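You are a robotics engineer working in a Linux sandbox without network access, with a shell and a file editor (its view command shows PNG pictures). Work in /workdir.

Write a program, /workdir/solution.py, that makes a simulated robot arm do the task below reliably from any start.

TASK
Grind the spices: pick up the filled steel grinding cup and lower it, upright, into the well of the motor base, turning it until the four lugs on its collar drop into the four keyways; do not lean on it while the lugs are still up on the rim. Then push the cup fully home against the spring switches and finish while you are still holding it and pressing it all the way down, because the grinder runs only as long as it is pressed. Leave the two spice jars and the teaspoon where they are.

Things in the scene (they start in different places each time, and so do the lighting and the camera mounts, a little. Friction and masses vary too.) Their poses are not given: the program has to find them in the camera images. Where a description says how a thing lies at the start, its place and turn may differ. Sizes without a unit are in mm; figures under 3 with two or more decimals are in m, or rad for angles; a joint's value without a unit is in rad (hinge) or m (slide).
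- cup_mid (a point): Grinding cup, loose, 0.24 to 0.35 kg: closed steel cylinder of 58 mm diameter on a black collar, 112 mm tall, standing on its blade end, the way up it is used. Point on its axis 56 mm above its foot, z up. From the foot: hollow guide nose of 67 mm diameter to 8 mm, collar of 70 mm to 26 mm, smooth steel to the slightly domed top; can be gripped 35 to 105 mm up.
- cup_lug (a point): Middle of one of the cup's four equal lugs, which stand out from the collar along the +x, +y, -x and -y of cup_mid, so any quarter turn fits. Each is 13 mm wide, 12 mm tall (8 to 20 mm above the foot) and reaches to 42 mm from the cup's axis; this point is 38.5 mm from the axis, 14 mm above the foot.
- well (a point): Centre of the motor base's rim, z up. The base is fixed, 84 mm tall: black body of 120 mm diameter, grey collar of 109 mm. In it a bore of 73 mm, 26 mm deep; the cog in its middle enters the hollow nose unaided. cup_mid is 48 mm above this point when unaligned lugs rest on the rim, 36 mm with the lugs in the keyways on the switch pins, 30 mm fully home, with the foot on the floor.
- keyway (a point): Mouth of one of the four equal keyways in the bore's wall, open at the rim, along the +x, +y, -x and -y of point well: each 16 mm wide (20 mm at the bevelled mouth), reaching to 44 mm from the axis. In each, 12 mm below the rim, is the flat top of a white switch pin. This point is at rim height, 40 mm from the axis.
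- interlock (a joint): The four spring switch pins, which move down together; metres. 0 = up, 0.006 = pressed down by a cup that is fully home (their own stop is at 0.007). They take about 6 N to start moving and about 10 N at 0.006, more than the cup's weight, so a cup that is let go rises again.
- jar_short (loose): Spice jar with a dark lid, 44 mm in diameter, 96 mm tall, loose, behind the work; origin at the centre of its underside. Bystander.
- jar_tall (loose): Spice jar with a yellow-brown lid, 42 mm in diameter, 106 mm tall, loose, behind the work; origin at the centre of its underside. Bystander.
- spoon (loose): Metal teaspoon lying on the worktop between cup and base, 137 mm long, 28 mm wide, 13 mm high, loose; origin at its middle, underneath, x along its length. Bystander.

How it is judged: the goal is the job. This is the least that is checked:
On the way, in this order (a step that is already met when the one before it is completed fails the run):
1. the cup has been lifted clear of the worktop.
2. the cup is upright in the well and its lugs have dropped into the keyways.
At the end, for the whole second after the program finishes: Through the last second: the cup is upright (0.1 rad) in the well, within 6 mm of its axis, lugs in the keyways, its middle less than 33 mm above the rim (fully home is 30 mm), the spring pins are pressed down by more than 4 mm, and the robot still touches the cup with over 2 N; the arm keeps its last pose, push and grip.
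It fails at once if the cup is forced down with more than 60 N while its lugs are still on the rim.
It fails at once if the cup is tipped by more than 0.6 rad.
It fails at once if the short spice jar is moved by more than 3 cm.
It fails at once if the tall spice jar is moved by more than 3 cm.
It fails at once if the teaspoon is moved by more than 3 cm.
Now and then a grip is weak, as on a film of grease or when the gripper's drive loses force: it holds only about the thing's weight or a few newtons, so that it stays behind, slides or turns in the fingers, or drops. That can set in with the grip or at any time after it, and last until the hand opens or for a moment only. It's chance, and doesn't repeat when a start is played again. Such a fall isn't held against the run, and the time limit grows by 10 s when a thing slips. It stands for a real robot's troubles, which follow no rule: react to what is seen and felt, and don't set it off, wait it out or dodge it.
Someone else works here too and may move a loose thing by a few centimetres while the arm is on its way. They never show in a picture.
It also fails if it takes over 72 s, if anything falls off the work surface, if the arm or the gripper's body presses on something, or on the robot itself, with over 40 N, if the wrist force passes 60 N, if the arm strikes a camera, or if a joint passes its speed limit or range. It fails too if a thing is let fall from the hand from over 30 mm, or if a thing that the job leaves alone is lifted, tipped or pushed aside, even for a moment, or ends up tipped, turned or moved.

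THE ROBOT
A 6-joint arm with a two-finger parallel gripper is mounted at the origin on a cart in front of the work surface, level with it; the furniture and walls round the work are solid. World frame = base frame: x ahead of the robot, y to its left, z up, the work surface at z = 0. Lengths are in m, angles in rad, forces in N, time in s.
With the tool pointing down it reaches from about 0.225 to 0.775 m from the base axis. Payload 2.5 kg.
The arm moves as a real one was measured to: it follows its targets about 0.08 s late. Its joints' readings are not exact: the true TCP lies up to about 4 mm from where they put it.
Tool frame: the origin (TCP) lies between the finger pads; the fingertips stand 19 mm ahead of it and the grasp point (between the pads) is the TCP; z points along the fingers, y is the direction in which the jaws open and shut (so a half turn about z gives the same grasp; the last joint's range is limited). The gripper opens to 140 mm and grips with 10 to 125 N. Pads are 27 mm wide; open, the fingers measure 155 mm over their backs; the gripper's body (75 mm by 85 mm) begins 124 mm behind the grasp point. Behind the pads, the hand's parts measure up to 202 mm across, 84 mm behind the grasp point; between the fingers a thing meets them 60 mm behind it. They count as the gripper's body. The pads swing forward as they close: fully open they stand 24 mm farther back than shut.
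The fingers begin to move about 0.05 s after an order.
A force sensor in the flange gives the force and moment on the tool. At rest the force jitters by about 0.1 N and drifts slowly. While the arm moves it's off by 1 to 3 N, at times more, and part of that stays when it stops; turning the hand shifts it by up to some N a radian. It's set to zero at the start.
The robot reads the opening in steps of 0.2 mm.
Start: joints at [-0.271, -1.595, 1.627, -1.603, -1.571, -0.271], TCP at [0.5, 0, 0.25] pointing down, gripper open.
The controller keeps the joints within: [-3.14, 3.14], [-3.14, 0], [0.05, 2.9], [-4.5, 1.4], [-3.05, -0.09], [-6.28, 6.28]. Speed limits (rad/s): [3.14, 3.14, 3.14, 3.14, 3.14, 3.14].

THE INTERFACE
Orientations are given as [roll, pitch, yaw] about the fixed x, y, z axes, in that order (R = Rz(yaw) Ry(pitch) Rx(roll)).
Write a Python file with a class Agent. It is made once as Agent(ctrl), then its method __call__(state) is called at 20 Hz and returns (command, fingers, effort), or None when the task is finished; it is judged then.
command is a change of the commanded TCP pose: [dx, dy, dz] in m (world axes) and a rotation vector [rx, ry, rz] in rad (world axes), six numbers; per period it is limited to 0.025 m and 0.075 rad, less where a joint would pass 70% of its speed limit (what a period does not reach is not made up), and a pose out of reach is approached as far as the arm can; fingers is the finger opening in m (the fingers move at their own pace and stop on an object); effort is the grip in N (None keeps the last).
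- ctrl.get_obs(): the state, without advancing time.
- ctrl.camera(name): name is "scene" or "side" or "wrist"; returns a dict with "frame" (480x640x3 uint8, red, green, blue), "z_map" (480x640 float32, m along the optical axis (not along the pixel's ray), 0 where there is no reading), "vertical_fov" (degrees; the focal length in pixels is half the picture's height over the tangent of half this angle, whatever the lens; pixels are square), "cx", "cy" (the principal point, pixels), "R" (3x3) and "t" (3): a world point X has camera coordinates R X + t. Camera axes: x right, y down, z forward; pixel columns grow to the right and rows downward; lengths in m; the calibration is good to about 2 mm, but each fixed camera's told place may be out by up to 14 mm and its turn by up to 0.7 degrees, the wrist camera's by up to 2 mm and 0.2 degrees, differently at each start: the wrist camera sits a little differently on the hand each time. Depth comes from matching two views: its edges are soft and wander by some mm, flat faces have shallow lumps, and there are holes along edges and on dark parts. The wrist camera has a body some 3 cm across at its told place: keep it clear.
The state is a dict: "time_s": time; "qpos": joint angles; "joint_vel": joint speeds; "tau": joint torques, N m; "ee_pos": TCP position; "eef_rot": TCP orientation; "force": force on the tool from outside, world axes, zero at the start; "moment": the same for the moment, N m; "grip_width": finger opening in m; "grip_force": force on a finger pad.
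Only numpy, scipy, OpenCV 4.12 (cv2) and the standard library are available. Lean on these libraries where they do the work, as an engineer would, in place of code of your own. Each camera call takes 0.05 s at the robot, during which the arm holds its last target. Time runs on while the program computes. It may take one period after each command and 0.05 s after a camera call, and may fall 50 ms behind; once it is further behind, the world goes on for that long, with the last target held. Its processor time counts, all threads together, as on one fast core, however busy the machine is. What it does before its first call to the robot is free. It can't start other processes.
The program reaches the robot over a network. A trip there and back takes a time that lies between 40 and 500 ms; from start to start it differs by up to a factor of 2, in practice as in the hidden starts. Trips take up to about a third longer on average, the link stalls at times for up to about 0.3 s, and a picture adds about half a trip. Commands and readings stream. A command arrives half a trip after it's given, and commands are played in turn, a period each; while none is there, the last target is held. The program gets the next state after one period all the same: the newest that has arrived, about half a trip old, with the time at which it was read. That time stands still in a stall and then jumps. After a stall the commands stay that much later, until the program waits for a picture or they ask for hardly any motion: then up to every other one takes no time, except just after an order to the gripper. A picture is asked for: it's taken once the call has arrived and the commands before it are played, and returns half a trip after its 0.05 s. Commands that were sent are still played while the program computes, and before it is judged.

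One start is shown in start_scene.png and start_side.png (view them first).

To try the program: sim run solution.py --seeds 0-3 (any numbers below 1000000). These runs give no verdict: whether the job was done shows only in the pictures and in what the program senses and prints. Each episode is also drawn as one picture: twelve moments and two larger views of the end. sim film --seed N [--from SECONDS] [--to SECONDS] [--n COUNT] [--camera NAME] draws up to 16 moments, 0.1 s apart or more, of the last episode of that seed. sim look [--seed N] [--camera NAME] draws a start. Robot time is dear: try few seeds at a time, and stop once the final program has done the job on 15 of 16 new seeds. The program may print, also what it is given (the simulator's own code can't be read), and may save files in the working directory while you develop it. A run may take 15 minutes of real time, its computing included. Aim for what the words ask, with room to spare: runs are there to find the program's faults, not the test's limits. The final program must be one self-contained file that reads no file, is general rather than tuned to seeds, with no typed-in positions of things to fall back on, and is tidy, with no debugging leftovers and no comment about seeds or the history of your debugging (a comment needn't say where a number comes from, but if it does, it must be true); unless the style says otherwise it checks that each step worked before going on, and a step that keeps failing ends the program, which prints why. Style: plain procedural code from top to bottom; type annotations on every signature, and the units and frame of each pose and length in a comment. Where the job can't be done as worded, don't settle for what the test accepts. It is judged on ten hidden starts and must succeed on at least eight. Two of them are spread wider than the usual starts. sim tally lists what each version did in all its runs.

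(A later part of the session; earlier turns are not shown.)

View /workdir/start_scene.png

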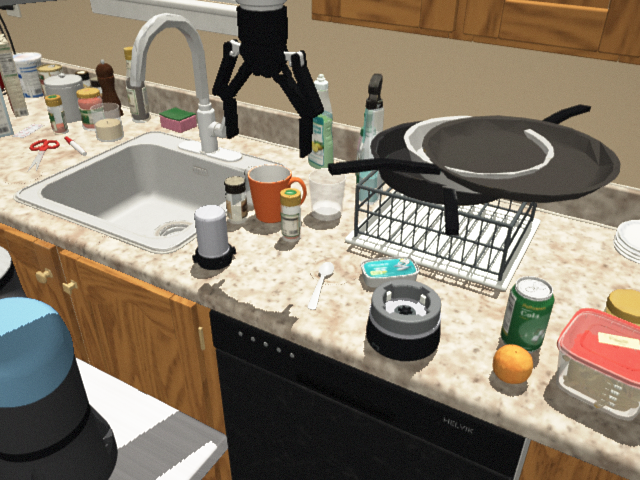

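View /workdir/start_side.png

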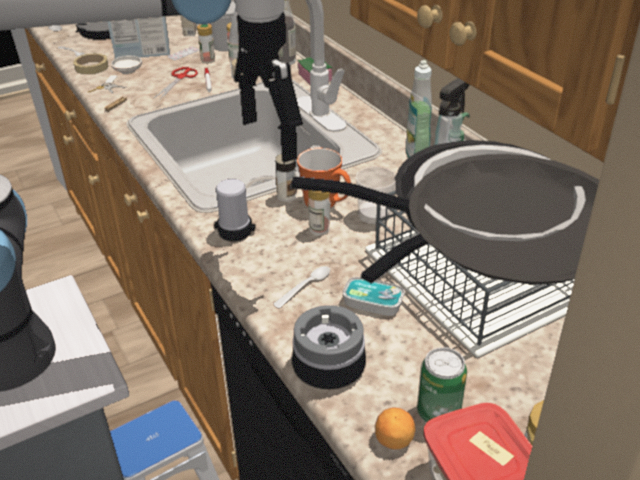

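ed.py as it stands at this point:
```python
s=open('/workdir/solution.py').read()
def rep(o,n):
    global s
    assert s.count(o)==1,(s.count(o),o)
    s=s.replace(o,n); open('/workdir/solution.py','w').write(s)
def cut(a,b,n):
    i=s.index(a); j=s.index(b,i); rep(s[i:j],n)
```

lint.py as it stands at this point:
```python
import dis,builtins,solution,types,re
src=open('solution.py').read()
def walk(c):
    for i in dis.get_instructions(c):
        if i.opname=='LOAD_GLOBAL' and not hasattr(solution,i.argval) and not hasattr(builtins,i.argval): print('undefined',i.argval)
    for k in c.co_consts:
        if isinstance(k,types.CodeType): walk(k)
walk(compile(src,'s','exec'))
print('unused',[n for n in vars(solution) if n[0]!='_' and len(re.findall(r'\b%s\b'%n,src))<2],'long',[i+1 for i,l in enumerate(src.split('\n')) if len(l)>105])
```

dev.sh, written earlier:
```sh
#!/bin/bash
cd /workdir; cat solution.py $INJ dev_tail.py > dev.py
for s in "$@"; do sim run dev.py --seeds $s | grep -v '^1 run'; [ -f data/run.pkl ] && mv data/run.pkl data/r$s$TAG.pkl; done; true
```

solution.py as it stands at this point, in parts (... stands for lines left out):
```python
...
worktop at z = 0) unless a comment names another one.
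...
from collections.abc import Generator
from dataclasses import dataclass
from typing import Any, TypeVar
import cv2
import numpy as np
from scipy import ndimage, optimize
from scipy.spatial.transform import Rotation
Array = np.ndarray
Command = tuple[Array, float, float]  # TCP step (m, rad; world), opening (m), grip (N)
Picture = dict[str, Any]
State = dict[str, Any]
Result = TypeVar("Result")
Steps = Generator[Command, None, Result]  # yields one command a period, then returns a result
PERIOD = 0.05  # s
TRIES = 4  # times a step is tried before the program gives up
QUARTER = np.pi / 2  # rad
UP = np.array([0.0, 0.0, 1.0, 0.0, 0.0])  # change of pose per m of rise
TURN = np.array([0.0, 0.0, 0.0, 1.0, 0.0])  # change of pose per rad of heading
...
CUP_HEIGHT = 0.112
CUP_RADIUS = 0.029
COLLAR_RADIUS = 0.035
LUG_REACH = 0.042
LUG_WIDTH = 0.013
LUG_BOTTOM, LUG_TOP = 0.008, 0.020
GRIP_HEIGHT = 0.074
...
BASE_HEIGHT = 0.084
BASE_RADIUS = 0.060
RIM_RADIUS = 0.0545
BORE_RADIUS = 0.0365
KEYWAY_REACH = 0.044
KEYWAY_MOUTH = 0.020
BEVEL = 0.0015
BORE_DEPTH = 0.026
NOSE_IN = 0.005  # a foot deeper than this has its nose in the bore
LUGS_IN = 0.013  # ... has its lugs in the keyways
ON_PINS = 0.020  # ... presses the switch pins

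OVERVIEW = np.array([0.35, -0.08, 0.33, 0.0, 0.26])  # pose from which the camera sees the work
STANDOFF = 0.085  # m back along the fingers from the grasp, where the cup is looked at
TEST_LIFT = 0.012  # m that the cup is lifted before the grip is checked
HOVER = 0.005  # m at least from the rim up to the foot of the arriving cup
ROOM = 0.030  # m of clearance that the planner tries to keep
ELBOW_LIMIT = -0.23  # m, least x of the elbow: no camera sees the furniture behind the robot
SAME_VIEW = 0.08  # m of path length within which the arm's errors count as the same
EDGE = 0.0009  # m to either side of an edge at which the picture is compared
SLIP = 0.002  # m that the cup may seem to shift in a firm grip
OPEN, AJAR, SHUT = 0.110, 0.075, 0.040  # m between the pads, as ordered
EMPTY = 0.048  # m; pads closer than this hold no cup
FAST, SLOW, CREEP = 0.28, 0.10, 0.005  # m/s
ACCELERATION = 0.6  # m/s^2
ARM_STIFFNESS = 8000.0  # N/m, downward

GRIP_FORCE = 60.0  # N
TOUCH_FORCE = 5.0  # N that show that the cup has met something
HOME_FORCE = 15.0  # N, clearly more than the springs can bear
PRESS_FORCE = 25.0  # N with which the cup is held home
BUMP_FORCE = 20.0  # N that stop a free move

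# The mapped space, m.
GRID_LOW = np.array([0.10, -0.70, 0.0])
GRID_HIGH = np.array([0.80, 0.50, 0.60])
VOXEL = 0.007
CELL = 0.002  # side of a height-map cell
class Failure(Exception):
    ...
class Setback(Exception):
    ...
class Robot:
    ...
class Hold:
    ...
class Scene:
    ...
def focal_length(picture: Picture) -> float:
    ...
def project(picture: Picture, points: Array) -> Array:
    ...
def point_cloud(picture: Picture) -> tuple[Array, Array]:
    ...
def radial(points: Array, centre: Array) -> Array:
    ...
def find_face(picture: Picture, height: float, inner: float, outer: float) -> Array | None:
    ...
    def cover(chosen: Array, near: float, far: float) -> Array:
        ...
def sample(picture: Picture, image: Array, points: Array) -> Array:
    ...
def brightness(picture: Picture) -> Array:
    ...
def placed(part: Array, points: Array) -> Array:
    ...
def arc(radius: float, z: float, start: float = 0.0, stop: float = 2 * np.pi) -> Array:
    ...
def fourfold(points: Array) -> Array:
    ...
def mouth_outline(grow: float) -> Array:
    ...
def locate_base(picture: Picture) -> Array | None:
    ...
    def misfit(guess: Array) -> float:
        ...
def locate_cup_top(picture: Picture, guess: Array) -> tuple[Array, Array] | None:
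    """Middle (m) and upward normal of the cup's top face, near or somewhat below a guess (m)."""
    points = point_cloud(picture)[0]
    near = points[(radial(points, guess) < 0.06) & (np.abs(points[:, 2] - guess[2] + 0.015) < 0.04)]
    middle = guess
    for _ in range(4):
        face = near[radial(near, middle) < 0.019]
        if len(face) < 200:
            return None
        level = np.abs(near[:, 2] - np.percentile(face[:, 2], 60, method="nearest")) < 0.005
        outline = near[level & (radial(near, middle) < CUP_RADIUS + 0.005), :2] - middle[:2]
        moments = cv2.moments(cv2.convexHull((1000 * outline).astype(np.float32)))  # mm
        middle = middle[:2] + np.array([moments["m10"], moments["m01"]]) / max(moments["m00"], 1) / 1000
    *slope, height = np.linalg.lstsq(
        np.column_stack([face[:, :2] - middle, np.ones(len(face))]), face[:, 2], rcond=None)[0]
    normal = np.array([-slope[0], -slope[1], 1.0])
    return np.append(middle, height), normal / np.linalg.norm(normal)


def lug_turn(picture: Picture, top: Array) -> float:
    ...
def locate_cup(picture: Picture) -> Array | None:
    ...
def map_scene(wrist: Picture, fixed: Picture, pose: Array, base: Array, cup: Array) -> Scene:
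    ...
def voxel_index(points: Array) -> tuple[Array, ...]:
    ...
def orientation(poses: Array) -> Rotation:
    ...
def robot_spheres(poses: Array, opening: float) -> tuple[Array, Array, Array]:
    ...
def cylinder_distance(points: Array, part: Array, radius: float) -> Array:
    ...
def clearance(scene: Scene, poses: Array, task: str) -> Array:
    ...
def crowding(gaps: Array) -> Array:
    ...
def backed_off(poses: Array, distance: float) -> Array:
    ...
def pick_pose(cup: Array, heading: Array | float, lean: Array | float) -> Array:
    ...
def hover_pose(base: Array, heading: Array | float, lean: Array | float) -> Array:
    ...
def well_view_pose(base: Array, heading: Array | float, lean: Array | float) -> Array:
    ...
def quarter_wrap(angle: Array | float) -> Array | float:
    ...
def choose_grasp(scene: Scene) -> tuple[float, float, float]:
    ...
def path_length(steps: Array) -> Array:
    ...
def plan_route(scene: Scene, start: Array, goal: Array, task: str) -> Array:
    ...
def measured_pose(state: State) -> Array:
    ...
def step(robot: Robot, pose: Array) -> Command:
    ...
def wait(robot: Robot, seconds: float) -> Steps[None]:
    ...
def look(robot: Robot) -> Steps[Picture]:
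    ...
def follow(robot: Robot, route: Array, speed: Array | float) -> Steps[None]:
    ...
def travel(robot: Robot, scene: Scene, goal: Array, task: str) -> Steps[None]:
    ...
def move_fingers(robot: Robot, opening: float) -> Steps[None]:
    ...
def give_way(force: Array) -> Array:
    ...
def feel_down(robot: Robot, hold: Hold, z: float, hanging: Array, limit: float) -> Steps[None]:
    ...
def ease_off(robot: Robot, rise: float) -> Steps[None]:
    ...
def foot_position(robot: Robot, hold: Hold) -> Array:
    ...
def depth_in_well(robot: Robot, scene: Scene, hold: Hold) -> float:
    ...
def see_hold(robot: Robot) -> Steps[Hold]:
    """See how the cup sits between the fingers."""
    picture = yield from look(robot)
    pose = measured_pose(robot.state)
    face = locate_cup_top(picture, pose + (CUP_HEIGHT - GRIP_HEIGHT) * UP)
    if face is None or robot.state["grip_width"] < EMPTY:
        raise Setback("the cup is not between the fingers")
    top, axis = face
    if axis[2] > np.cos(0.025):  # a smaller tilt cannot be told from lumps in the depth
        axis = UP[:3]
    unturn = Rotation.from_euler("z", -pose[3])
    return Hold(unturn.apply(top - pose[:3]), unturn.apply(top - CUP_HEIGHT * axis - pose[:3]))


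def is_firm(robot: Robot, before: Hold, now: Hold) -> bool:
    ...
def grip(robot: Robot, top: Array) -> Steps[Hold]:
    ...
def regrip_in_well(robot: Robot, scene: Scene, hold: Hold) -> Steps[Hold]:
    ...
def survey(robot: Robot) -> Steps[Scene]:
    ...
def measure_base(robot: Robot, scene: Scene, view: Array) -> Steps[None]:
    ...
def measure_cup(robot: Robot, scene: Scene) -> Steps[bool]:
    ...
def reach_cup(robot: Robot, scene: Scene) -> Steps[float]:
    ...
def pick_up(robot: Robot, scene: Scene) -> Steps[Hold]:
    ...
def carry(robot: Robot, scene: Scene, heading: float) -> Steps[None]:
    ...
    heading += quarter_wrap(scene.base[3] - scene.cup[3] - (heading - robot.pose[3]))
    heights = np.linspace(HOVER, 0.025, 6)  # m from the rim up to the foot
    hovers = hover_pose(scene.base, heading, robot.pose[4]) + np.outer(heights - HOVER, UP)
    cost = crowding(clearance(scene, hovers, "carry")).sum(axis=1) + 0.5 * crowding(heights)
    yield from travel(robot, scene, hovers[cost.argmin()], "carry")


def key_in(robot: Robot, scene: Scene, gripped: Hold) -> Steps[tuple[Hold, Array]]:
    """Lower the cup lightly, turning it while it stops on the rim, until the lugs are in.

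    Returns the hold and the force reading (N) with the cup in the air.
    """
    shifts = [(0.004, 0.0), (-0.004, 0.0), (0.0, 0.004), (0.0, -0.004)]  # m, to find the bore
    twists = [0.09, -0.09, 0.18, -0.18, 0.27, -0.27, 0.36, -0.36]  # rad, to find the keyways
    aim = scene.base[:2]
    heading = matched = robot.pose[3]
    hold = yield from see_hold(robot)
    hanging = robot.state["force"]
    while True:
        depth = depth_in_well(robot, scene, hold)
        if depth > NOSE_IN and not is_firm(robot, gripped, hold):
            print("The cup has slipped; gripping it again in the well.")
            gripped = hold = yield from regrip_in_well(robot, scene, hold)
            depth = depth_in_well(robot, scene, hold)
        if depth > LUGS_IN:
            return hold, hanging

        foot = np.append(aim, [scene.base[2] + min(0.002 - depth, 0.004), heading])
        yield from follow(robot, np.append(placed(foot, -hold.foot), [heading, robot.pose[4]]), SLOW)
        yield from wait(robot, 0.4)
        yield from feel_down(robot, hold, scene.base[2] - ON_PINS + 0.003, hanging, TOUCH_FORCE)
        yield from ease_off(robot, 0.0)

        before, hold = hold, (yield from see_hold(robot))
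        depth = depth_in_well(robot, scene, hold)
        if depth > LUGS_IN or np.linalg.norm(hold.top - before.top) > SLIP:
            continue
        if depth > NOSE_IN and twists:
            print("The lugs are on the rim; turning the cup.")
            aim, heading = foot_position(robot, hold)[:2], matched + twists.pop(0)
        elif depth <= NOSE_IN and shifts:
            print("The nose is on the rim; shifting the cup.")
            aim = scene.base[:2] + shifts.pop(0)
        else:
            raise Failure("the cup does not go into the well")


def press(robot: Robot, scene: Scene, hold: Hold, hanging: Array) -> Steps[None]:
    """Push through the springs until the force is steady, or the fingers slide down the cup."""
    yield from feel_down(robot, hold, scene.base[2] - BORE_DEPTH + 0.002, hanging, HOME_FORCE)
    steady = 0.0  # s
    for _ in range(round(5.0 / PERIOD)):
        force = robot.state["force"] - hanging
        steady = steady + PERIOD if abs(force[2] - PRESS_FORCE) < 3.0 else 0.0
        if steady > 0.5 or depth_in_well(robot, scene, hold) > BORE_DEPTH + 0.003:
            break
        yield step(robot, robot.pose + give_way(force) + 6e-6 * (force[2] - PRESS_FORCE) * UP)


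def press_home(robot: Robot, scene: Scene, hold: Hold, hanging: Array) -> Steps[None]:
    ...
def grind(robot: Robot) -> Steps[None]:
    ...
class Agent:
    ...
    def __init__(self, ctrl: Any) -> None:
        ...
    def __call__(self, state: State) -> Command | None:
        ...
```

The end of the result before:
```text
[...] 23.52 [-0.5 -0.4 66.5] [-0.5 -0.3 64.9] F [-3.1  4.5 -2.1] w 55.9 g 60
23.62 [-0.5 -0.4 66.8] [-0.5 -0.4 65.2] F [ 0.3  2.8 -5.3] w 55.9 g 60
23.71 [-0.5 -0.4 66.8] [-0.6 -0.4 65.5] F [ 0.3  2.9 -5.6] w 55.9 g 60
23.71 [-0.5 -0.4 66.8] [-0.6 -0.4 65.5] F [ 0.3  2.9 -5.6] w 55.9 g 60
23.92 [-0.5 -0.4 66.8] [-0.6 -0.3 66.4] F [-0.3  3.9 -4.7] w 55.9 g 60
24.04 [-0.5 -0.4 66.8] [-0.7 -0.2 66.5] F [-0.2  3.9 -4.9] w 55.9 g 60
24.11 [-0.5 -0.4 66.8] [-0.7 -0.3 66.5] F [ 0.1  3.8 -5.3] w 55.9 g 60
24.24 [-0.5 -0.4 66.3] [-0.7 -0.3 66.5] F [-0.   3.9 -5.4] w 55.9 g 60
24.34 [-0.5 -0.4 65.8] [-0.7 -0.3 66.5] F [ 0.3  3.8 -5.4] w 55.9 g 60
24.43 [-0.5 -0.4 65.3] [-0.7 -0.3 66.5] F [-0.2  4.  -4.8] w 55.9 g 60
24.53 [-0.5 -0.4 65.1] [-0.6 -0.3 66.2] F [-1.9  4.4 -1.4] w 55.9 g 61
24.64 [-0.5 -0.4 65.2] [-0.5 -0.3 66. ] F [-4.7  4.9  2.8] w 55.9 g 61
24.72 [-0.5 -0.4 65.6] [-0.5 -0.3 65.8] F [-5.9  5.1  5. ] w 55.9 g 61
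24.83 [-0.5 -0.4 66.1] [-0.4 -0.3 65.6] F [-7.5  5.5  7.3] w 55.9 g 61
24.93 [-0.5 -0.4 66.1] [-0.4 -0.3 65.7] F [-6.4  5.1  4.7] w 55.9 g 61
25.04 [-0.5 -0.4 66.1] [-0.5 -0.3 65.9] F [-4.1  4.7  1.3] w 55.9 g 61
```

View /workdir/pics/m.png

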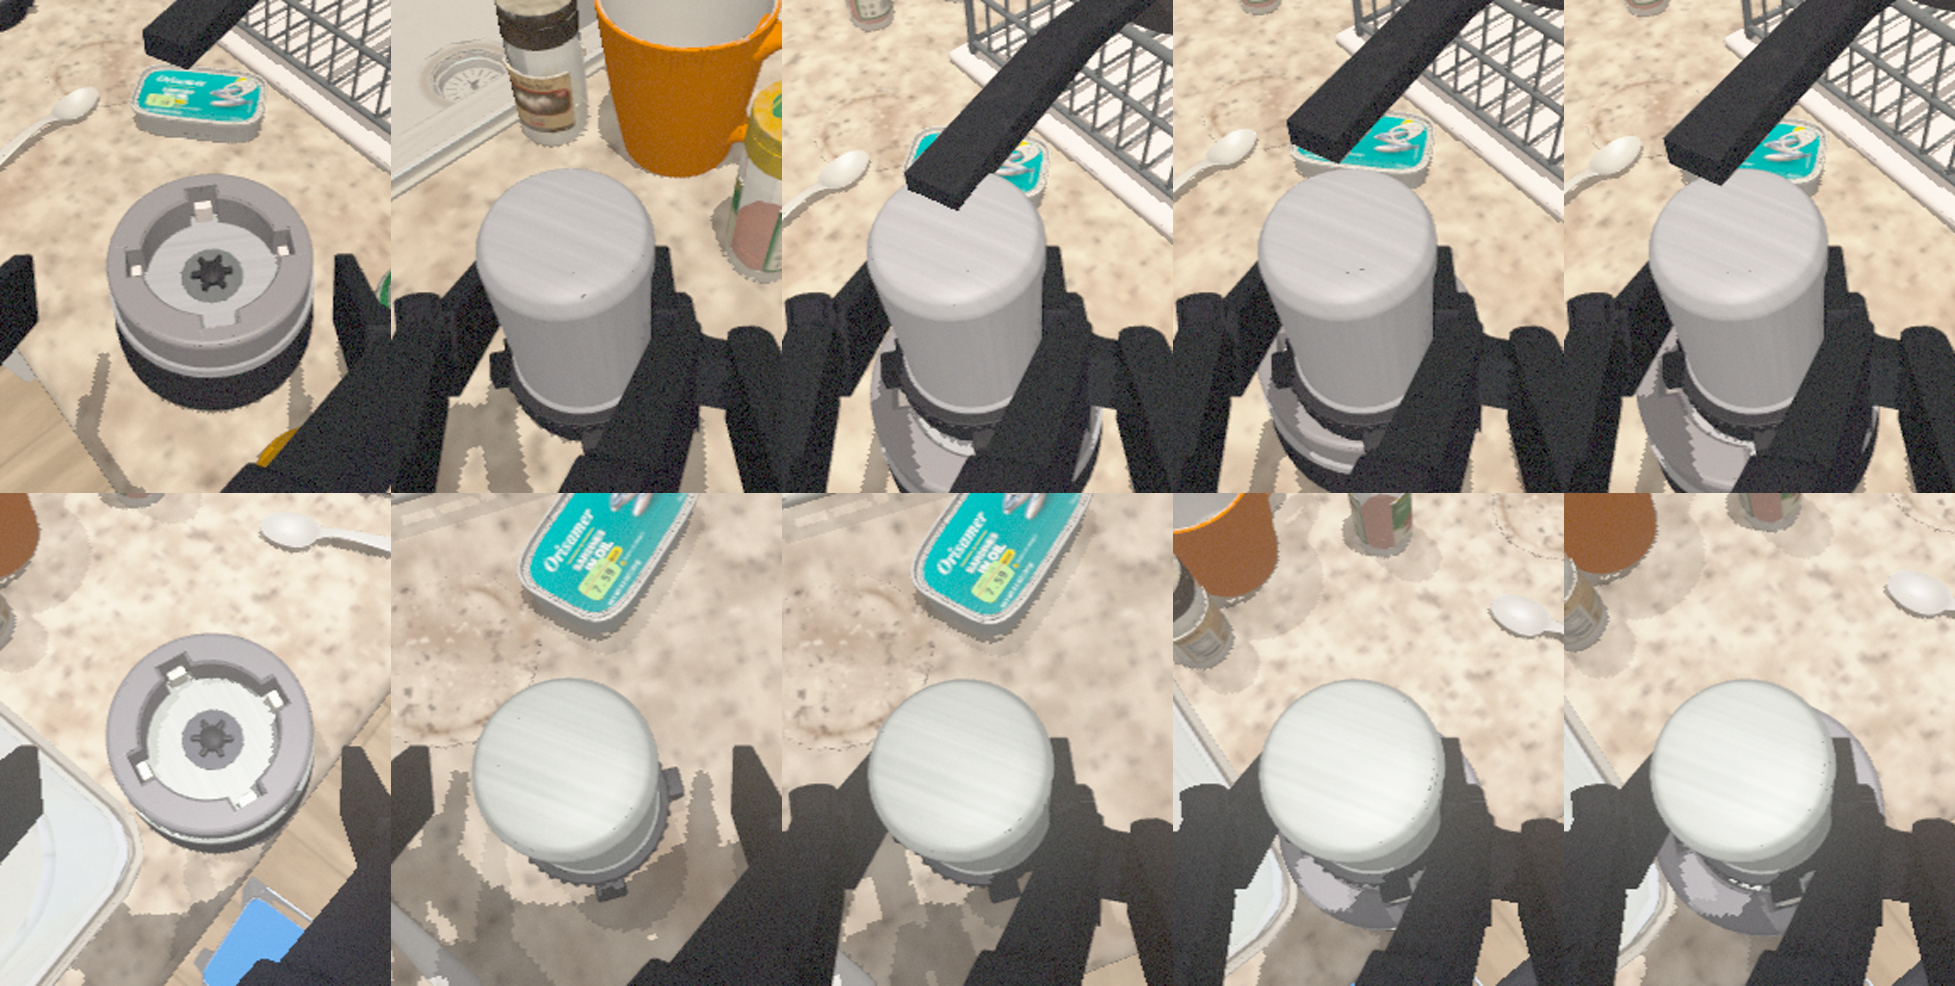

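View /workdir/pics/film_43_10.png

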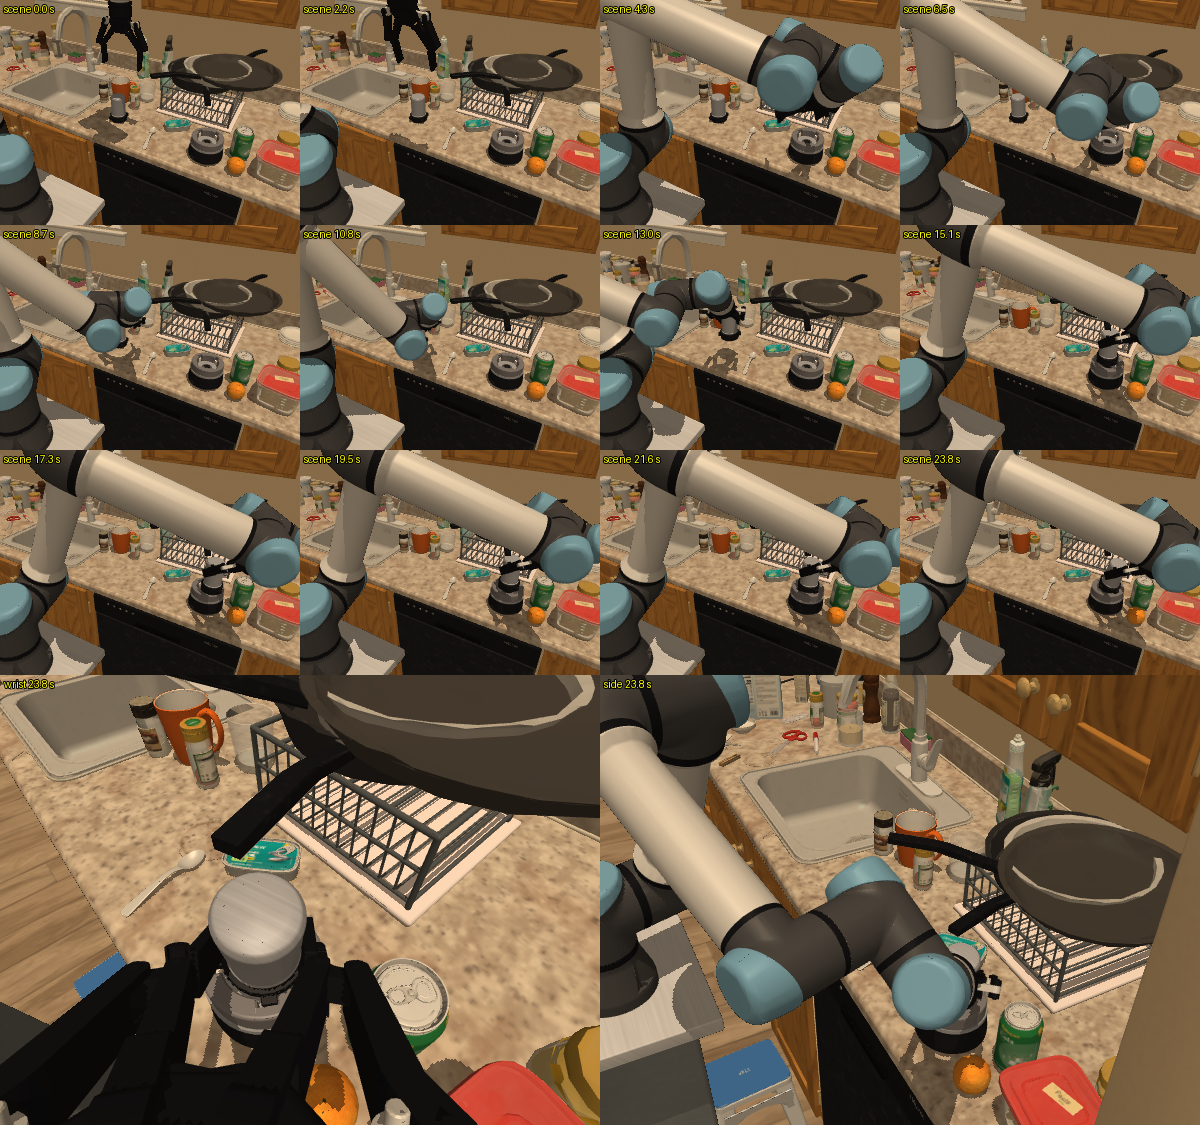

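```bash
cd /workdir; cat > a8.py <<'E'
from solution import *
import pickle,glob
np.set_printoptions(precision=1,suppress=True,linewidth=220,sign=' ',floatmode='fixed')
def top2(picture,guess,grow):
    image=cv2.blur(brightness(picture),(3,3))
    steel=np.percentile(sample(picture,image,guess[:3]+arc(.015,0)),75)
    black=cv2.dilate((image<.3*steel).astype(np.uint8),np.ones((grow,grow),np.uint8))
    points=point_cloud({**picture,'z_map':picture['z_map']*(black==0)})[0]
    near = points[(radial(points, guess) < 0.06) & (np.abs(points[:, 2] - guess[2] + 0.015) < 0.04)]
    middle = guess
    for _ in range(4):
        face = near[radial(near, middle) < 0.019]
        level = np.abs(near[:, 2] - np.percentile(face[:, 2], 50, method="nearest")) < 0.005
        outline = near[level & (radial(near, middle) < CUP_RADIUS + 0.005), :2] - middle[:2]
        m = cv2.moments(cv2.convexHull((1000 * outline).astype(np.float32)))
        middle = middle[:2] + np.array([m["m10"], m["m01"]]) / max(m["m00"], 1) / 1000
    A=np.column_stack([face[:, :2] - middle, np.ones(len(face))])
    x=optimize.least_squares(lambda p:A@p-face[:,2],[0,0,np.median(face[:,2])],loss='cauchy',f_scale=.0003).x
    return np.r_[middle,x[2]],np.r_[-x[:2],1],np.sqrt(m['m00']/np.pi)
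for s in (0,1,3,6,7,13,10):
    d=pickle.load(open(f'data/r{s}.pkl','rb')); print(s)
    ks=[i for i,(n,p,st) in enumerate(d['pics']) if st['grip_width']<.06]
    f0=d['pics'][ks[2]][2]['force']
    for k in [ks[0]-1]+ks[:5]:
        n,p,st=d['pics'][k]; pose=measured_pose(st); un=Rotation.from_euler('z',-pose[3])
        t0,n0=locate_cup_top(p,pose+.038*UP); t,n,r=top2(p,pose+.038*UP,1)
        print('  old',un.apply(t0-pose[:3])*1000,'new',un.apply(t-pose[:3])*1000,'r %.1f'%r,'foot',un.apply(t-.104*n-pose[:3])[:2]*1000,*(('| collar-well',un.apply(t-.104*n-d['base'][:3])[:2]*1000,'F',un.apply(st['force']-f0)) if k==ks[3] else ()))
E
python3 a8.py
```

```text
0
  old [  1.0   0.1  38.4] new [  1.0   0.1  38.4] r 26.5 foot [ 0.6  0.2]
  old [-0.9  1.7 37.7] new [ 0.1 -0.1 37.7] r 26.9 foot [-0.8  0.3]
  old [-0.9  1.2 37.7] new [-0.4 -0.8 37.7] r 27.2 foot [-0.9 -0.2]
  old [-1.0  1.6 37.7] new [-0.1 -0.0 37.6] r 26.9 foot [-0.7  0.2]
  old [-0.9  1.6 37.7] new [ 0.1 -0.1 37.7] r 26.9 foot [-0.6  0.4] | collar-well [ 0.2 -0.9] F [ 1.7  1.0 -0.6]
  old [-1.0  1.4 37.7] new [ 0.0 -0.1 37.7] r 26.9 foot [-0.7  0.2]
1
  old [  1.2   0.3  38.3] new [  1.2   0.3  38.3] r 26.6 foot [ 0.3  0.5]
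  old [-0.8  3.3 37.5] new [  0.2   1.7  37.5] r 26.9 foot [-0.6  1.8]
  old [-0.7  3.0 37.5] new [  0.2   1.8  37.5] r 27.0 foot [-0.7  1.9]
  old [-0.7  2.9 37.5] new [  0.2   1.6  37.5] r 26.9 foot [-0.8  1.6]
  old [-0.7  3.2 37.5] new [  0.3   1.7  37.5] r 27.0 foot [-0.5  1.8] | collar-well [ 0.0 -0.9] F [ 0.8  0.9 -1.9]
  old [-0.8  2.8 37.6] new [  0.0   1.6  37.6] r 27.0 foot [-0.7  1.5]
3
  old [ 0.8 -0.0 38.5] new [ 0.8 -0.0 38.5] r 26.6 foot [ 0.6 -0.0]
  old [-0.7  0.9 37.7] new [  0.4   0.0  37.7] r 27.0 foot [-0.1  0.3]
  old [-1.0  1.3 37.7] new [  0.2   0.3  37.7] r 27.0 foot [-0.2  0.5]
  old [-0.8  1.2 37.7] new [  0.3   0.2  37.7] r 27.0 foot [-0.3  0.6]
  old [-1.1  0.8 37.7] new [  0.0   0.3  37.7] r 26.9 foot [-0.3  0.6] | collar-well [ 0.4 -0.7] F [-0.0  0.8  0.4]
  old [-1.0  0.8 37.8] new [  0.1   0.1  37.8] r 26.8 foot [ 0.1  0.4]
6
  old [  1.0   0.2  38.4] new [  1.0   0.1  38.4] r 26.6 foot [ 0.6  0.2]
  old [-0.7  1.2 37.8] new [ 0.1 -0.1 37.8] r 27.0 foot [-0.6  0.1]
  old [-0.9  1.7 37.9] new [ 0.1 -0.1 37.9] r 27.0 foot [-0.4  0.1]
  old [-0.9  1.4 37.8] new [ 0.0 -0.1 37.8] r 26.9 foot [-0.3  0.0]
  old [-0.8  1.5 37.8] new [ 0.2 -0.2 37.8] r 26.9 foot [-0.3  0.2] | collar-well [ 0.2 -0.8] F [-0.3  2.5 -1.0]
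  old [-1.2  1.7 37.9] new [-0.1  0.0 37.9] r 27.0 foot [-0.4 -0.1]
7
  old [ 0.9 -0.4 38.5] new [ 0.9 -0.4 38.5] r 26.7 foot [ 0.6  0.5]
  old [-1.1  1.8 37.8] new [  0.2   0.8  37.8] r 26.9 foot [-0.7  1.2]
  old [-1.1  1.8 37.7] new [  0.1   0.8  37.7] r 27.0 foot [-0.7  1.1]
  old [-1.1  1.7 37.6] new [  0.1   0.7  37.7] r 26.9 foot [-0.7  0.7]
  old [-1.1  2.1 37.8] new [  0.2   0.9  37.8] r 27.0 foot [-1.0  1.5] | collar-well [-0.2 -0.1] F [-0.2  1.6 -0.5]
  old [-1.0  1.6 37.9] new [  0.1   0.8  37.9] r 27.0 foot [-0.1  1.0]
13
  old [  0.3   0.5  38.9] new [  0.2   0.4  38.9] r 26.9 foot [ 0.1  0.2]
  old [-0.8  0.3 37.8] new [ 0.2 -0.8 37.8] r 27.1 foot [-0.3 -0.2]
  old [-0.7 -0.5 37.7] new [ 0.3 -0.9 37.7] r 27.1 foot [-0.1 -0.4]
  old [-0.9  0.3 37.8] new [ 0.2 -0.7 37.8] r 27.0 foot [ 0.2 -0.4]
  old [-1.0  0.1 37.7] new [ 0.1 -0.7 37.7] r 27.0 foot [-0.5 -0.6] | collar-well [-0.2 -0.8] F [-1.8  1.1 -1.0]
  old [-0.6  0.0 37.7] new [ 0.4 -0.8 37.7] r 27.2 foot [-0.4 -0.4]
10
  old [ 0.3 -0.5 38.2] new [ 0.3 -0.4 38.2] r 26.2 foot [ 0.1 -0.1]
  old [  0.1   0.1  37.6] new [  1.0   1.2  37.6] r 26.6 foot [ 0.4  1.4]
  old [-0.2  0.2 37.5] new [  0.6   1.3  37.5] r 26.3 foot [-0.3  1.2]
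  old [  3.6   1.3  38.6] new [  0.3   1.6  37.5] r 26.4 foot [ 0.3  1.3]
  old [  2.8   1.8  37.5] new [  1.1   1.3  37.5] r 26.6 foot [ 0.1  1.6] | collar-well [-18.7  -2.8] F [-0.3  0.6  4.5]
  old [-0.4  0.2 39.4] new [  0.8   1.6  37.5] r 26.6 foot [-0.8  1.6]
```

```bash
cd /workdir; python3 - <<'E'
from ed import *
rep('''    points = point_cloud(picture)[0]
    near =''','''    image = cv2.blur(brightness(picture), (3, 3))
    steel = np.percentile(sample(picture, image, guess[:3] + arc(0.015, 0.0)), 75)
    light = image > 0.3 * steel  # leaves out the black fingers
    points = point_cloud({**picture, "z_map": picture["z_map"] * light})[0]
    near =''')
rep("face[:, 2], 60, method","face[:, 2], 50, method")
cut("    *slope, height = np.linalg.lstsq(","    normal = np.array",'''    *slope, height = optimize.least_squares(
        lambda plane: (face[:, :2] - middle) @ plane[:2] + plane[2] - face[:, 2],
        [0.0, 0.0, np.median(face[:, 2])], loss="cauchy", f_scale=0.0003).x
''')
rep('''    if axis[2] > np.cos(0.025):  # a smaller tilt cannot be told from lumps in the depth
        axis = UP[:3]
''','')
cut("def key_in(","def press(",'''def centre_in_bore(robot: Robot, hanging: Array) -> Steps[None]:
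    """Circle the nose in the bore, giving way to the wall, which leaves it in the middle."""
    middle = robot.pose
    for share in np.linspace(0, 1, 60):
        radius = 0.003 * min(5 * share, 1, 10 * (1 - share))  # m, up to the nose's play
        angle = 5 * np.pi * share  # rad
        middle = middle + 3 * give_way(robot.state["force"] - hanging)
        yield step(robot, middle + [radius * np.cos(angle), radius * np.sin(angle), 0.0, 0.0, 0.0])


def key_in(robot: Robot, scene: Scene, gripped: Hold) -> Steps[tuple[Hold, Array]]:
    """Lower the cup lightly, turning it while it stops on the rim, until the lugs are in.

    Returns the hold and the force reading (N) with the cup in the air.
    """
    shifts = [(0.004, 0.0), (-0.004, 0.0), (0.0, 0.004), (0.0, -0.004)]  # m, to find the bore
    twists = [0.0, 0.08, -0.08, 0.16, -0.16, 0.24, -0.24, 0.32, -0.32]  # rad, to find the keyways
    aim = scene.base[:2]  # m, where the foot goes down
    heading = matched = robot.pose[3]  # rad
    hold = yield from see_hold(robot)
    hanging = robot.state["force"]
    while True:
        if depth_in_well(robot, scene, hold) > NOSE_IN and not is_firm(robot, gripped, hold):
            print("The cup has slipped; gripping it again in the well.")
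            gripped = hold = yield from regrip_in_well(robot, scene, hold)
        depth = depth_in_well(robot, scene, hold)
        if depth > LUGS_IN:
            return hold, hanging

        foot = np.append(aim, scene.base[2] + (-LUGS_CLEAR if depth > NOSE_IN else 0.003))  # m
        if foot[2] > foot_position(robot, hold)[2]:
            yield from ease_off(robot, foot[2] - foot_position(robot, hold)[2])
        start = placed(np.append(foot, heading), -hold.foot)  # m, TCP
        yield from follow(robot, np.append(start, [heading, robot.pose[4]]), SLOW)
        yield from wait(robot, 0.4)
        yield from feel_down(robot, hold, scene.base[2] - ON_PINS + 0.003, hanging, TOUCH_FORCE)
        yield from ease_off(robot, 0.0)

        before, hold = hold, (yield from see_hold(robot))
        depth = depth_in_well(robot, scene, hold)
        if depth > LUGS_IN or np.linalg.norm(hold.top - before.top) > SLIP:
            continue
        if not (twists if depth > NOSE_IN else shifts):
            raise Failure("the cup does not go into the well")
        if depth <= NOSE_IN:
            print("The nose is on the rim; shifting the cup.")
            aim = scene.base[:2] + shifts.pop(0)
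        elif twist := twists.pop(0):
            print("The lugs are on the rim; turning the cup.")
            heading = matched + twist
        else:
            print("The collar or a lug is on the rim; centring the cup.")
            yield from ease_off(robot, depth - LUGS_CLEAR)
            yield from centre_in_bore(robot, hanging)
            aim = placed(robot.pose, hold.foot)[:2]


''')
rep('''NOSE_IN = 0.005  # a foot deeper than this has its nose in the bore
LUGS_IN = 0.013  # ... has its lugs in the keyways
ON_PINS = 0.020  # ... presses the switch pins
''','''
# Depths of the cup's foot below the rim, m.
NOSE_IN = 0.005  # the nose is surely in the bore
LUGS_CLEAR = 0.0062  # the lugs can still turn freely over the rim
LUGS_IN = 0.013  # the lugs are surely in the keyways
ON_PINS = 0.020  # the lugs meet the switch pins
''')
rep("TOUCH_FORCE = 5.0","TOUCH_FORCE = 6.0")
E
python3 lint.py; ./dev.sh 10 13 2 5
```

```text
unused ['Agent'] long []
seed 10: ran (27.27 s, 1.04 s of it while the program computed)
  peaks (forces smoothed over 0.04 s; joint_speed as a share of its limit): {'wrist_N': 19.73, 'joint_speed': 0.57}
  printed:
    1.7 survey [ 475.2 -349.9   81.9   58.2] [520.3  39.3 109.3  54.5]
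    5.3 measure_base [ 475.7 -350.    82.4   58.2] from [48.7 50. ]
    7.9 measure_cup [521.5  41.  108.6  54.5] from [45. 50.]
    9.6 measure_cup [521.8  40.7 108.7  54.5] from [45. 50.]
    10.9 see_hold [ 1.   1.2 37.6] [  0.5   1.4 -74.4] depth 85.6 F [-1.3 -3.   4.9] grip 59
    11.7 see_hold [ 0.7  1.2 37.5] [ -0.3   1.1 -74.5] depth 74.5 F [ 1.7 -0.5 -4.7] grip 60
       tight carry -7
    15.8 see_hold [-0.3  1.4 37.5] [  0.1   1.4 -74.5] depth -4.2 F [ 1.5 -0.7 -5. ] grip 60
    21.4 see_hold [ 1.   1.7 37.5] [  0.1   1.5 -74.5] depth 17.3 F [ 1.5 -3.2 -5.4] grip 60
    25.9 see_hold [ 0.8  1.4 37.7] [  0.5   1.  -74.3] depth 26.6 F [-2.3 -2.5 18.2] grip 62
    The cup is 26.6 mm down the well, pressed with 23 N.
    Done: the cup is held fully home.
seed 10 drawn, picture: /workdir/pics/film_46_10.png
seed 13: ran (29.2 s, 1.4 s of it while the program computed)
  peaks (forces smoothed over 0.04 s; joint_speed as a share of its limit): {'wrist_N': 21.35, 'joint_speed': 0.49}; upsets: ['grinder_cup was moved 32 mm at 6.2 s']
  printed:
    1.7 survey [434.6 141.   79.6  68.4] [ 474.3 -120.9  108.4   85. ]
    5.2 measure_base [435.8 139.6  83.6  68.1] from [-51.6  30. ]
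    7.4 measure_cup [ 456.8 -147.8  110.1   83.5] from [-35.  30.]
    The cup has moved; planning again.
       tight travel 19
    9.1 measure_cup [ 457.  -147.5  109.1   84.5] from [-20.  30.]
    10.9 measure_cup [ 457.2 -147.3  110.    85.5] from [-20.  30.]
    12.3 see_hold [ 0.4 -0.7 37.8] [ -0.2  -0.4 -74.2] depth 85.5 F [-5.2  7.3  6.1] grip 59
    13.2 see_hold [ 0.3 -0.8 37.7] [ -0.5  -0.3 -74.3] depth 74.3 F [-1.4  1.7 -4.7] grip 60
    15.9 see_hold [ 0.2 -0.8 37.7] [  0.   -0.6 -74.3] depth -24.3 F [ 0.4  3.3 -5.5] grip 60
    22.3 see_hold [ 0.3 -0.7 37.7] [ -0.1  -0.7 -74.3] depth 17.7 F [-0.5  3.9 -5.5] grip 60
    27.7 see_hold [ 0.2 -0.9 37.8] [  0.4  -0.3 -74.2] depth 26.3 F [-2.8  6.  17.9] grip 62
    The cup is 26.3 mm down the well, pressed with 23 N.
    Done: the cup is held fully home.
seed 13 drawn, picture: /workdir/pics/film_47_13.png
seed 2: ran (28.52 s, 1.37 s of it while the program computed)
  peaks (forces smoothed over 0.04 s; joint_speed as a share of its limit): {'wrist_N': 31.12, 'joint_speed': 0.34}; upsets: ['grinder_cup was moved 19 mm at 6.2 s']
  printed:
    1.7 survey [ 424.9 -277.4   79.2   52.6] [554.5  20.4 105.7  58. ]
    4.7 measure_base [ 426.4 -274.9   79.5   52.6] from [-0.4 20. ]
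    7.2 measure_cup [572.2  12.7 108.   58. ] from [ 5. 20.]
    The cup has moved; planning again.
    8.4 measure_cup [572.3  12.9 108.1  58. ] from [ 5. 20.]
    10.1 measure_cup [573.4  13.3 108.8  57. ] from [ 5. 20.]
    11.6 see_hold [-0.   0.2 37.7] [ -0.7   0.  -74.3] depth 82.7 F [-0.3  0.2  2.9] grip 60
    12.5 see_hold [ 0.2  0.2 37.7] [ -0.    0.1 -74.3] depth 71.3 F [-0.1 -0.4 -3. ] grip 60
    15.4 see_hold [ 0.1  0.1 37.7] [ -0.5  -0.1 -74.3] depth -24.3 F [-1.   0.3 -2.1] grip 60
    22.4 see_hold [-0.   0.1 37.7] [ -0.6  -0.  -74.3] depth 17.4 F [ 0.4 -0.6 -2.6] grip 60
    27.0 see_hold [ 0.1  0.2 37.8] [ -0.1  -0.1 -74.2] depth 25.4 F [-3.9  2.8 22.9] grip 62
    The cup is 25.4 mm down the well, pressed with 25 N.
    Done: the cup is held fully home.
seed 2 drawn, picture: /workdir/pics/film_48_2.png
seed 5: ran (24.59 s, 1.14 s of it while the program computed)
  peaks (forces smoothed over 0.04 s; joint_speed as a share of its limit): {'wrist_N': 20.61, 'joint_speed': 0.27}
  printed:
    1.7 survey [433.7  74.1  79.2  70.2] [ 437.3 -164.8  107.8   46. ]
    4.4 measure_base [434.   74.5  80.3  70.2] from [14.2 20. ]
    6.4 measure_cup [ 438.6 -164.7  108.5   46. ] from [-10.  20.]
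    8.1 measure_cup [ 439.3 -164.5  109.1   46.5] from [-10.  20.]
    9.5 see_hold [ 0.1  0.1 37.8] [ -0.5   0.7 -74.2] depth 83.1 F [-4.   3.1  5.4] grip 59
    10.3 see_hold [ 0.1 -0.1 37.8] [ -0.4  -0.  -74.2] depth 71.6 F [-0.7 -0.1 -4. ] grip 60
    12.6 see_hold [-0.   0.1 37.8] [ -0.9   0.2 -74.2] depth -24.5 F [-2.7 -1.6 -3.4] grip 60
    18.5 see_hold [ 0.   0.  37.8] [ -0.7  -0.1 -74.2] depth 17.5 F [-2.6 -1.  -3.6] grip 60
    23.2 see_hold [-0.2  0.1 37.9] [ -0.9   0.4 -74.1] depth 25.6 F [-6.   0.9 19.5] grip 61
    The cup is 25.6 mm down the well, pressed with 23 N.
    Done: the cup is held fully home.
seed 5 drawn, picture: /workdir/pics/film_49_5.png
```

```bash
cd /workdir; mk(){ cat > $1 <<E

_mb=measure_base
def measure_base(r,sc,v):
    yield from _mb(r,sc,v); sc.base=sc.base+[$2]
E
}; mk inj1.py "0.0,0.0028,0,0.16"; mk inj2.py "0.0045,0.0045,0,0.0"; INJ=inj1.py TAG=a ./dev.sh 4; INJ=inj2.py TAG=b ./dev.sh 8; ./dev.sh 20 21 22 23
```

```text
seed 4: ran (42.3 s, 1.12 s of it while the program computed)
  peaks (forces smoothed over 0.04 s; joint_speed as a share of its limit): {'wrist_N': 29.51, 'joint_speed': 0.28}
  printed:
    1.7 survey [ 454.3 -259.1   79.1   52. ] [477.5  70.8 106.4   0.5]
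    4.6 measure_base [ 455.6 -256.1   79.8   61. ] from [-13.5  20. ]
    7.0 measure_cup [479.2  72.7 107.8   1. ] from [25. 20.]
    8.8 measure_cup [479.9  73.1 108.3   1. ] from [25. 20.]
    10.1 see_hold [ 0.1  0.5 37.7] [ -1.1   0.4 -74.3] depth 83.5 F [-1.9 -2.8  4. ] grip 59
    11.0 see_hold [ 0.   0.5 37.7] [ -0.6   0.3 -74.3] depth 72.2 F [ 1.3 -1.1 -4.9] grip 60
    13.8 see_hold [ 0.1  0.6 37.7] [ -1.1   0.3 -74.3] depth -24.3 F [-0.4  0.8 -4.8] grip 60
    17.9 see_hold [ 0.1  0.6 37.7] [ -0.6   0.6 -74.3] depth 7.6 F [-2.4  0.9  1.1] grip 60
    The collar or a lug is on the rim; centring the cup.
    23.2 see_hold [ 0.   0.5 37.7] [ -0.6   0.3 -74.3] depth 7.7 F [-2.6  2.7  1.8] grip 63
    The lugs are on the rim; turning the cup.
    25.6 see_hold [ 0.1  0.4 37.7] [ -1.    0.4 -74.3] depth 7.6 F [-4.   2.4  2. ] grip 63
    The lugs are on the rim; turning the cup.
    28.3 see_hold [ 0.1  0.5 37.7] [ -1.    0.5 -74.3] depth 7.9 F [-2.6  2.4  0.8] grip 63
    The lugs are on the rim; turning the cup.
    31.0 see_hold [ 0.1  0.5 37.7] [ -0.8   0.7 -74.3] depth 7.6 F [-3.5  2.7  1.4] grip 63
    The lugs are on the rim; turning the cup.
    36.2 see_hold [ 0.   0.6 37.7] [ -0.8   0.5 -74.3] depth 17.5 F [-0.8  1.5 -4.5] grip 62
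    40.9 see_hold [-0.   0.6 37.8] [ -0.7   0.6 -74.2] depth 25.8 F [-2.1  2.8 17.7] grip 64
    The cup is 25.8 mm down the well, pressed with 23 N.
    Done: the cup is held fully home.
seed 4 drawn, picture: /workdir/pics/film_50_4.png
seed 8: ran (31.12 s, 1.35 s of it while the program computed)
  peaks (forces smoothed over 0.04 s; joint_speed as a share of its limit): {'wrist_N': 24.06, 'joint_speed': 0.26}; upsets: ['grinder_cup was moved 16 mm at 6.3 s']
  printed:
    1.7 survey [ 427.3 -219.5   82.7   25.9] [474.3 101.3 109.4  59. ]
    4.7 measure_base [ 434.  -215.7   82.2   26.3] from [-8.1 20. ]
    7.1 measure_cup [483.9 115.9 110.   59. ] from [25. 20.]
    The cup has moved; planning again.
    8.4 measure_cup [484.2 116.2 110.2  59. ] from [30. 20.]
    10.3 measure_cup [484.8 117.1 110.4  58. ] from [30. 20.]
    11.9 see_hold [-0.   1.  37.6] [ -0.8   0.3 -74.4] depth 83.7 F [ 2.2 -2.7  2.6] grip 60
    12.8 see_hold [ 0.1  1.1 37.6] [ -0.7   0.9 -74.4] depth 72.4 F [ 3.  -1.1 -4. ] grip 60
    15.7 see_hold [ 0.1  0.9 37.6] [ -0.8   0.8 -74.4] depth -24.3 F [-0.8  0.9 -4.3] grip 60
    18.4 see_hold [ 0.2  0.9 37.6] [ -0.5   0.6 -74.4] depth 0.1 F [-2.7  1.6  0.7] grip 60
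    The nose is on the rim; shifting the cup.
    21.1 see_hold [-0.   0.9 37.6] [ -0.7   0.6 -74.4] depth -0.0 F [-3.3  1.4  0.4] grip 61
    The nose is on the rim; shifting the cup.
    24.0 see_hold [ 0.1  0.9 37.6] [ -0.7   0.9 -74.4] depth 0.4 F [-2.2  1.1  0.6] grip 60
    The nose is on the rim; shifting the cup.
    26.8 see_hold [ 0.2  1.  37.6] [ -0.7   0.8 -74.4] depth 0.0 F [-2.8  1.6  0.8] grip 61
    The nose is on the rim; shifting the cup.
    29.7 see_hold [ 0.1  0.9 37.6] [ -0.9   0.7 -74.4] depth 0.7 F [-2.7  1.3  0.5] grip 61
    Giving up: the cup does not go into the well.
seed 8 drawn, picture: /workdir/pics/film_51_8.png
seed 20: ran (30.86 s, 1.4 s of it while the program computed)
  peaks (forces smoothed over 0.04 s; joint_speed as a share of its limit): {'wrist_N': 24.63, 'joint_speed': 0.44}; upsets: ['grinder_cup was moved 26 mm at 6.4 s']
  printed:
    1.7 survey [448.9  57.5  82.6   3.5] [ 470.  -339.1  111.    17. ]
    4.9 measure_base [450.4  58.   83.8   0.6] from [-23.5  30. ]
    7.8 measure_cup [ 450.4 -325.6  110.7   16. ] from [-10.  30.]
    The cup has moved; planning again.
    9.5 measure_cup [ 450.6 -325.6  111.    15.5] from [ 5. 20.]
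    11.4 measure_cup [ 452.2 -325.4  111.2   14.5] from [ 5. 20.]
    12.9 see_hold [ 0.1  0.3 37.7] [ -1.    0.3 -74.3] depth 84.6 F [-3.9  0.1  3.6] grip 60
    13.9 see_hold [ 0.2  0.2 37.7] [ -0.6   0.4 -74.3] depth 73.2 F [-1.8  0.5 -3.2] grip 60
    16.8 see_hold [-0.  -0.1 37.7] [ -1.    0.4 -74.3] depth -24.4 F [-0.5  0.2 -3.1] grip 60
    23.9 see_hold [ 0.1  0.3 37.7] [ -0.8   0.4 -74.3] depth 17.7 F [ 0.3  0.2 -3.6] grip 60
    29.4 see_hold [-0.   0.3 37.8] [ -0.6   0.1 -74.2] depth 26.7 F [-3.5  3.1 19.8] grip 62
    The cup is 26.7 mm down the well, pressed with 23 N.
    Done: the cup is held fully home.
seed 20 drawn, picture: /workdir/pics/film_52_20.png
seed 21: ran (36.56 s, 1.43 s of it while the program computed)
  peaks (forces smoothed over 0.04 s; joint_speed as a share of its limit): {'wrist_N': 22.2, 'joint_speed': 0.29}
  printed:
    1.7 survey [ 447.5 -252.3   82.3   52.5] [464.   69.9 109.   73. ]
    4.6 measure_base [ 448.8 -251.7   82.2   52.6] from [-10.5  20. ]
    7.1 measure_cup [464.9  71.3 110.3  73. ] from [10. 20.]
    8.8 measure_cup [465.5  72.3 110.6  73. ] from [10. 20.]
    10.4 see_hold [ 0.   0.5 37.7] [ -0.7  -0.  -74.3] depth 83.6 F [0.5 0.3 3.8] grip 60
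    11.3 see_hold [ 0.3  0.4 33.4] [  0.1   0.2 -78.6] depth 76.5 F [ 0.6  0.8 -2.3] grip 62
    The grip is weak; standing the cup down to grip it again.
    14.1 measure_cup [465.9  72.7 110.7  73.5] from [10. 20.]
    15.7 see_hold [ 0.2  0.5 37.7] [ -0.2  -0.  -74.3] depth 83.6 F [0.9 1.1 3.8] grip 60
    16.5 see_hold [-0.2  0.4 31.4] [ -2.3   0.3 -80.6] depth 78.5 F [ 1.2  0.6 -2.7] grip 63
    The grip is weak; standing the cup down to grip it again.
    18.9 measure_cup [464.1  73.  110.7  73. ] from [10. 20.]
    20.5 see_hold [ 0.   0.5 37.7] [ -0.5  -0.2 -74.3] depth 83.6 F [ 0.7 -0.2  3.8] grip 60
    21.3 see_hold [-0.   0.4 37.7] [ -0.5   0.1 -74.3] depth 72.2 F [ 1.1  0.9 -2.6] grip 60
    24.1 see_hold [-0.2  0.1 37.6] [ -1.   -0.1 -74.4] depth -24.2 F [ 1.2  0.1 -2.3] grip 60
    30.4 see_hold [ 0.   0.4 37.6] [ -0.4   0.  -74.4] depth 17.5 F [ 1.6 -0.3 -2.8] grip 60
    35.0 see_hold [ 0.   0.5 37.7] [ -0.7  -0.  -74.3] depth 25.9 F [-1.4  2.7 20.8] grip 62
    The cup is 25.9 mm down the well, pressed with 23 N.
    Done: the cup is held fully home.
seed 21 drawn, picture: /workdir/pics/film_53_21.png
seed 22: ran (27.67 s, 1.09 s of it while the program computed)
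  peaks (forces smoothed over 0.04 s; joint_speed as a share of its limit): {'wrist_N': 20.68, 'joint_speed': 0.46}
  printed:
    1.6 survey [466.3 147.   78.   14.3] [ 452.8 -289.3  107.4   49.5]
    5.0 measure_base [468.1 145.3  81.2  14.2] from [-35.2  20. ]
    8.0 measure_cup [ 453.9 -288.2  107.9   50. ] from [ 0. 20.]
    9.7 measure_cup [ 454.5 -288.2  108.5   49.5] from [ 0. 20.]
    11.0 see_hold [ 0.2  0.1 37.7] [ -0.3   0.1 -74.3] depth 84.7 F [ 1.  -0.2  2.3] grip 60
    11.9 see_hold [ 0.2  0.1 37.7] [ -0.5  -0.1 -74.3] depth 73.2 F [ 0.8 -1.  -3.2] grip 60
    15.0 see_hold [ 0.2  0.2 37.7] [ -0.2  -0.  -74.3] depth -24.4 F [-1.1 -0.1 -3. ] grip 60
    21.3 see_hold [ 0.2  0.3 37.7] [ -0.2   0.1 -74.3] depth 17.3 F [ 0.1  0.6 -2.8] grip 60
    26.3 see_hold [ 0.2 -0.  37.8] [  0.2   0.  -74.2] depth 25.8 F [-4.7  2.7 20. ] grip 62
    The cup is 25.8 mm down the well, pressed with 23 N.
    Done: the cup is held fully home.
seed 22 drawn, picture: /workdir/pics/film_54_22.png
seed 23: ran (31.98 s, 1.61 s of it while the program computed)
  peaks (forces smoothed over 0.04 s; joint_speed as a share of its limit): {'wrist_N': 24.59, 'joint_speed': 0.35}; upsets: ['grinder_cup was moved 27 mm at 5.6 s']
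  printed:
    1.7 survey [ 442.7 -249.2   81.    54.4] [584.9  12.2 107.3  31. ]
    4.6 measure_base [ 443.6 -247.9   81.6   55.4] from [18.4 20. ]
    7.0 measure_cup [608.2  29.6 110.3  31. ] from [-5. 20.]
    The cup has moved; planning again.
    9.5 measure_base [ 443.7 -248.4   81.6   55.4] from [-15.6  20. ]
    12.5 measure_cup [608.6  30.  110.2  31. ] from [50. 20.]
    14.3 measure_cup [609.4  30.8 110.8  30.5] from [50. 20.]
    15.7 see_hold [ 0.1  0.3 37.7] [ -0.8  -0.  -74.3] depth 82.8 F [-4.3  4.   4.9] grip 60
    16.5 see_hold [ 0.1  0.3 37.7] [ -0.7   0.7 -74.3] depth 71.5 F [-3.3  4.2 -0.9] grip 60
    19.7 see_hold [-0.6 -0.3 37.7] [ -1.3  -0.2 -74.3] depth -24.3 F [ 0.6 -1.4 -1.3] grip 60
    25.9 see_hold [ 0.3  0.3 37.7] [ -0.5   0.1 -74.3] depth 17.5 F [ 0.2 -2.8 -1.4] grip 60
    30.5 see_hold [-0.   0.5 37.8] [ -0.9  -0.1 -74.2] depth 25.4 F [-1.1  0.9 20.5] grip 62
    The cup is 25.4 mm down the well, pressed with 22 N.
    Done: the cup is held fully home.
seed 23 drawn, picture: /workdir/pics/film_55_23.png
```

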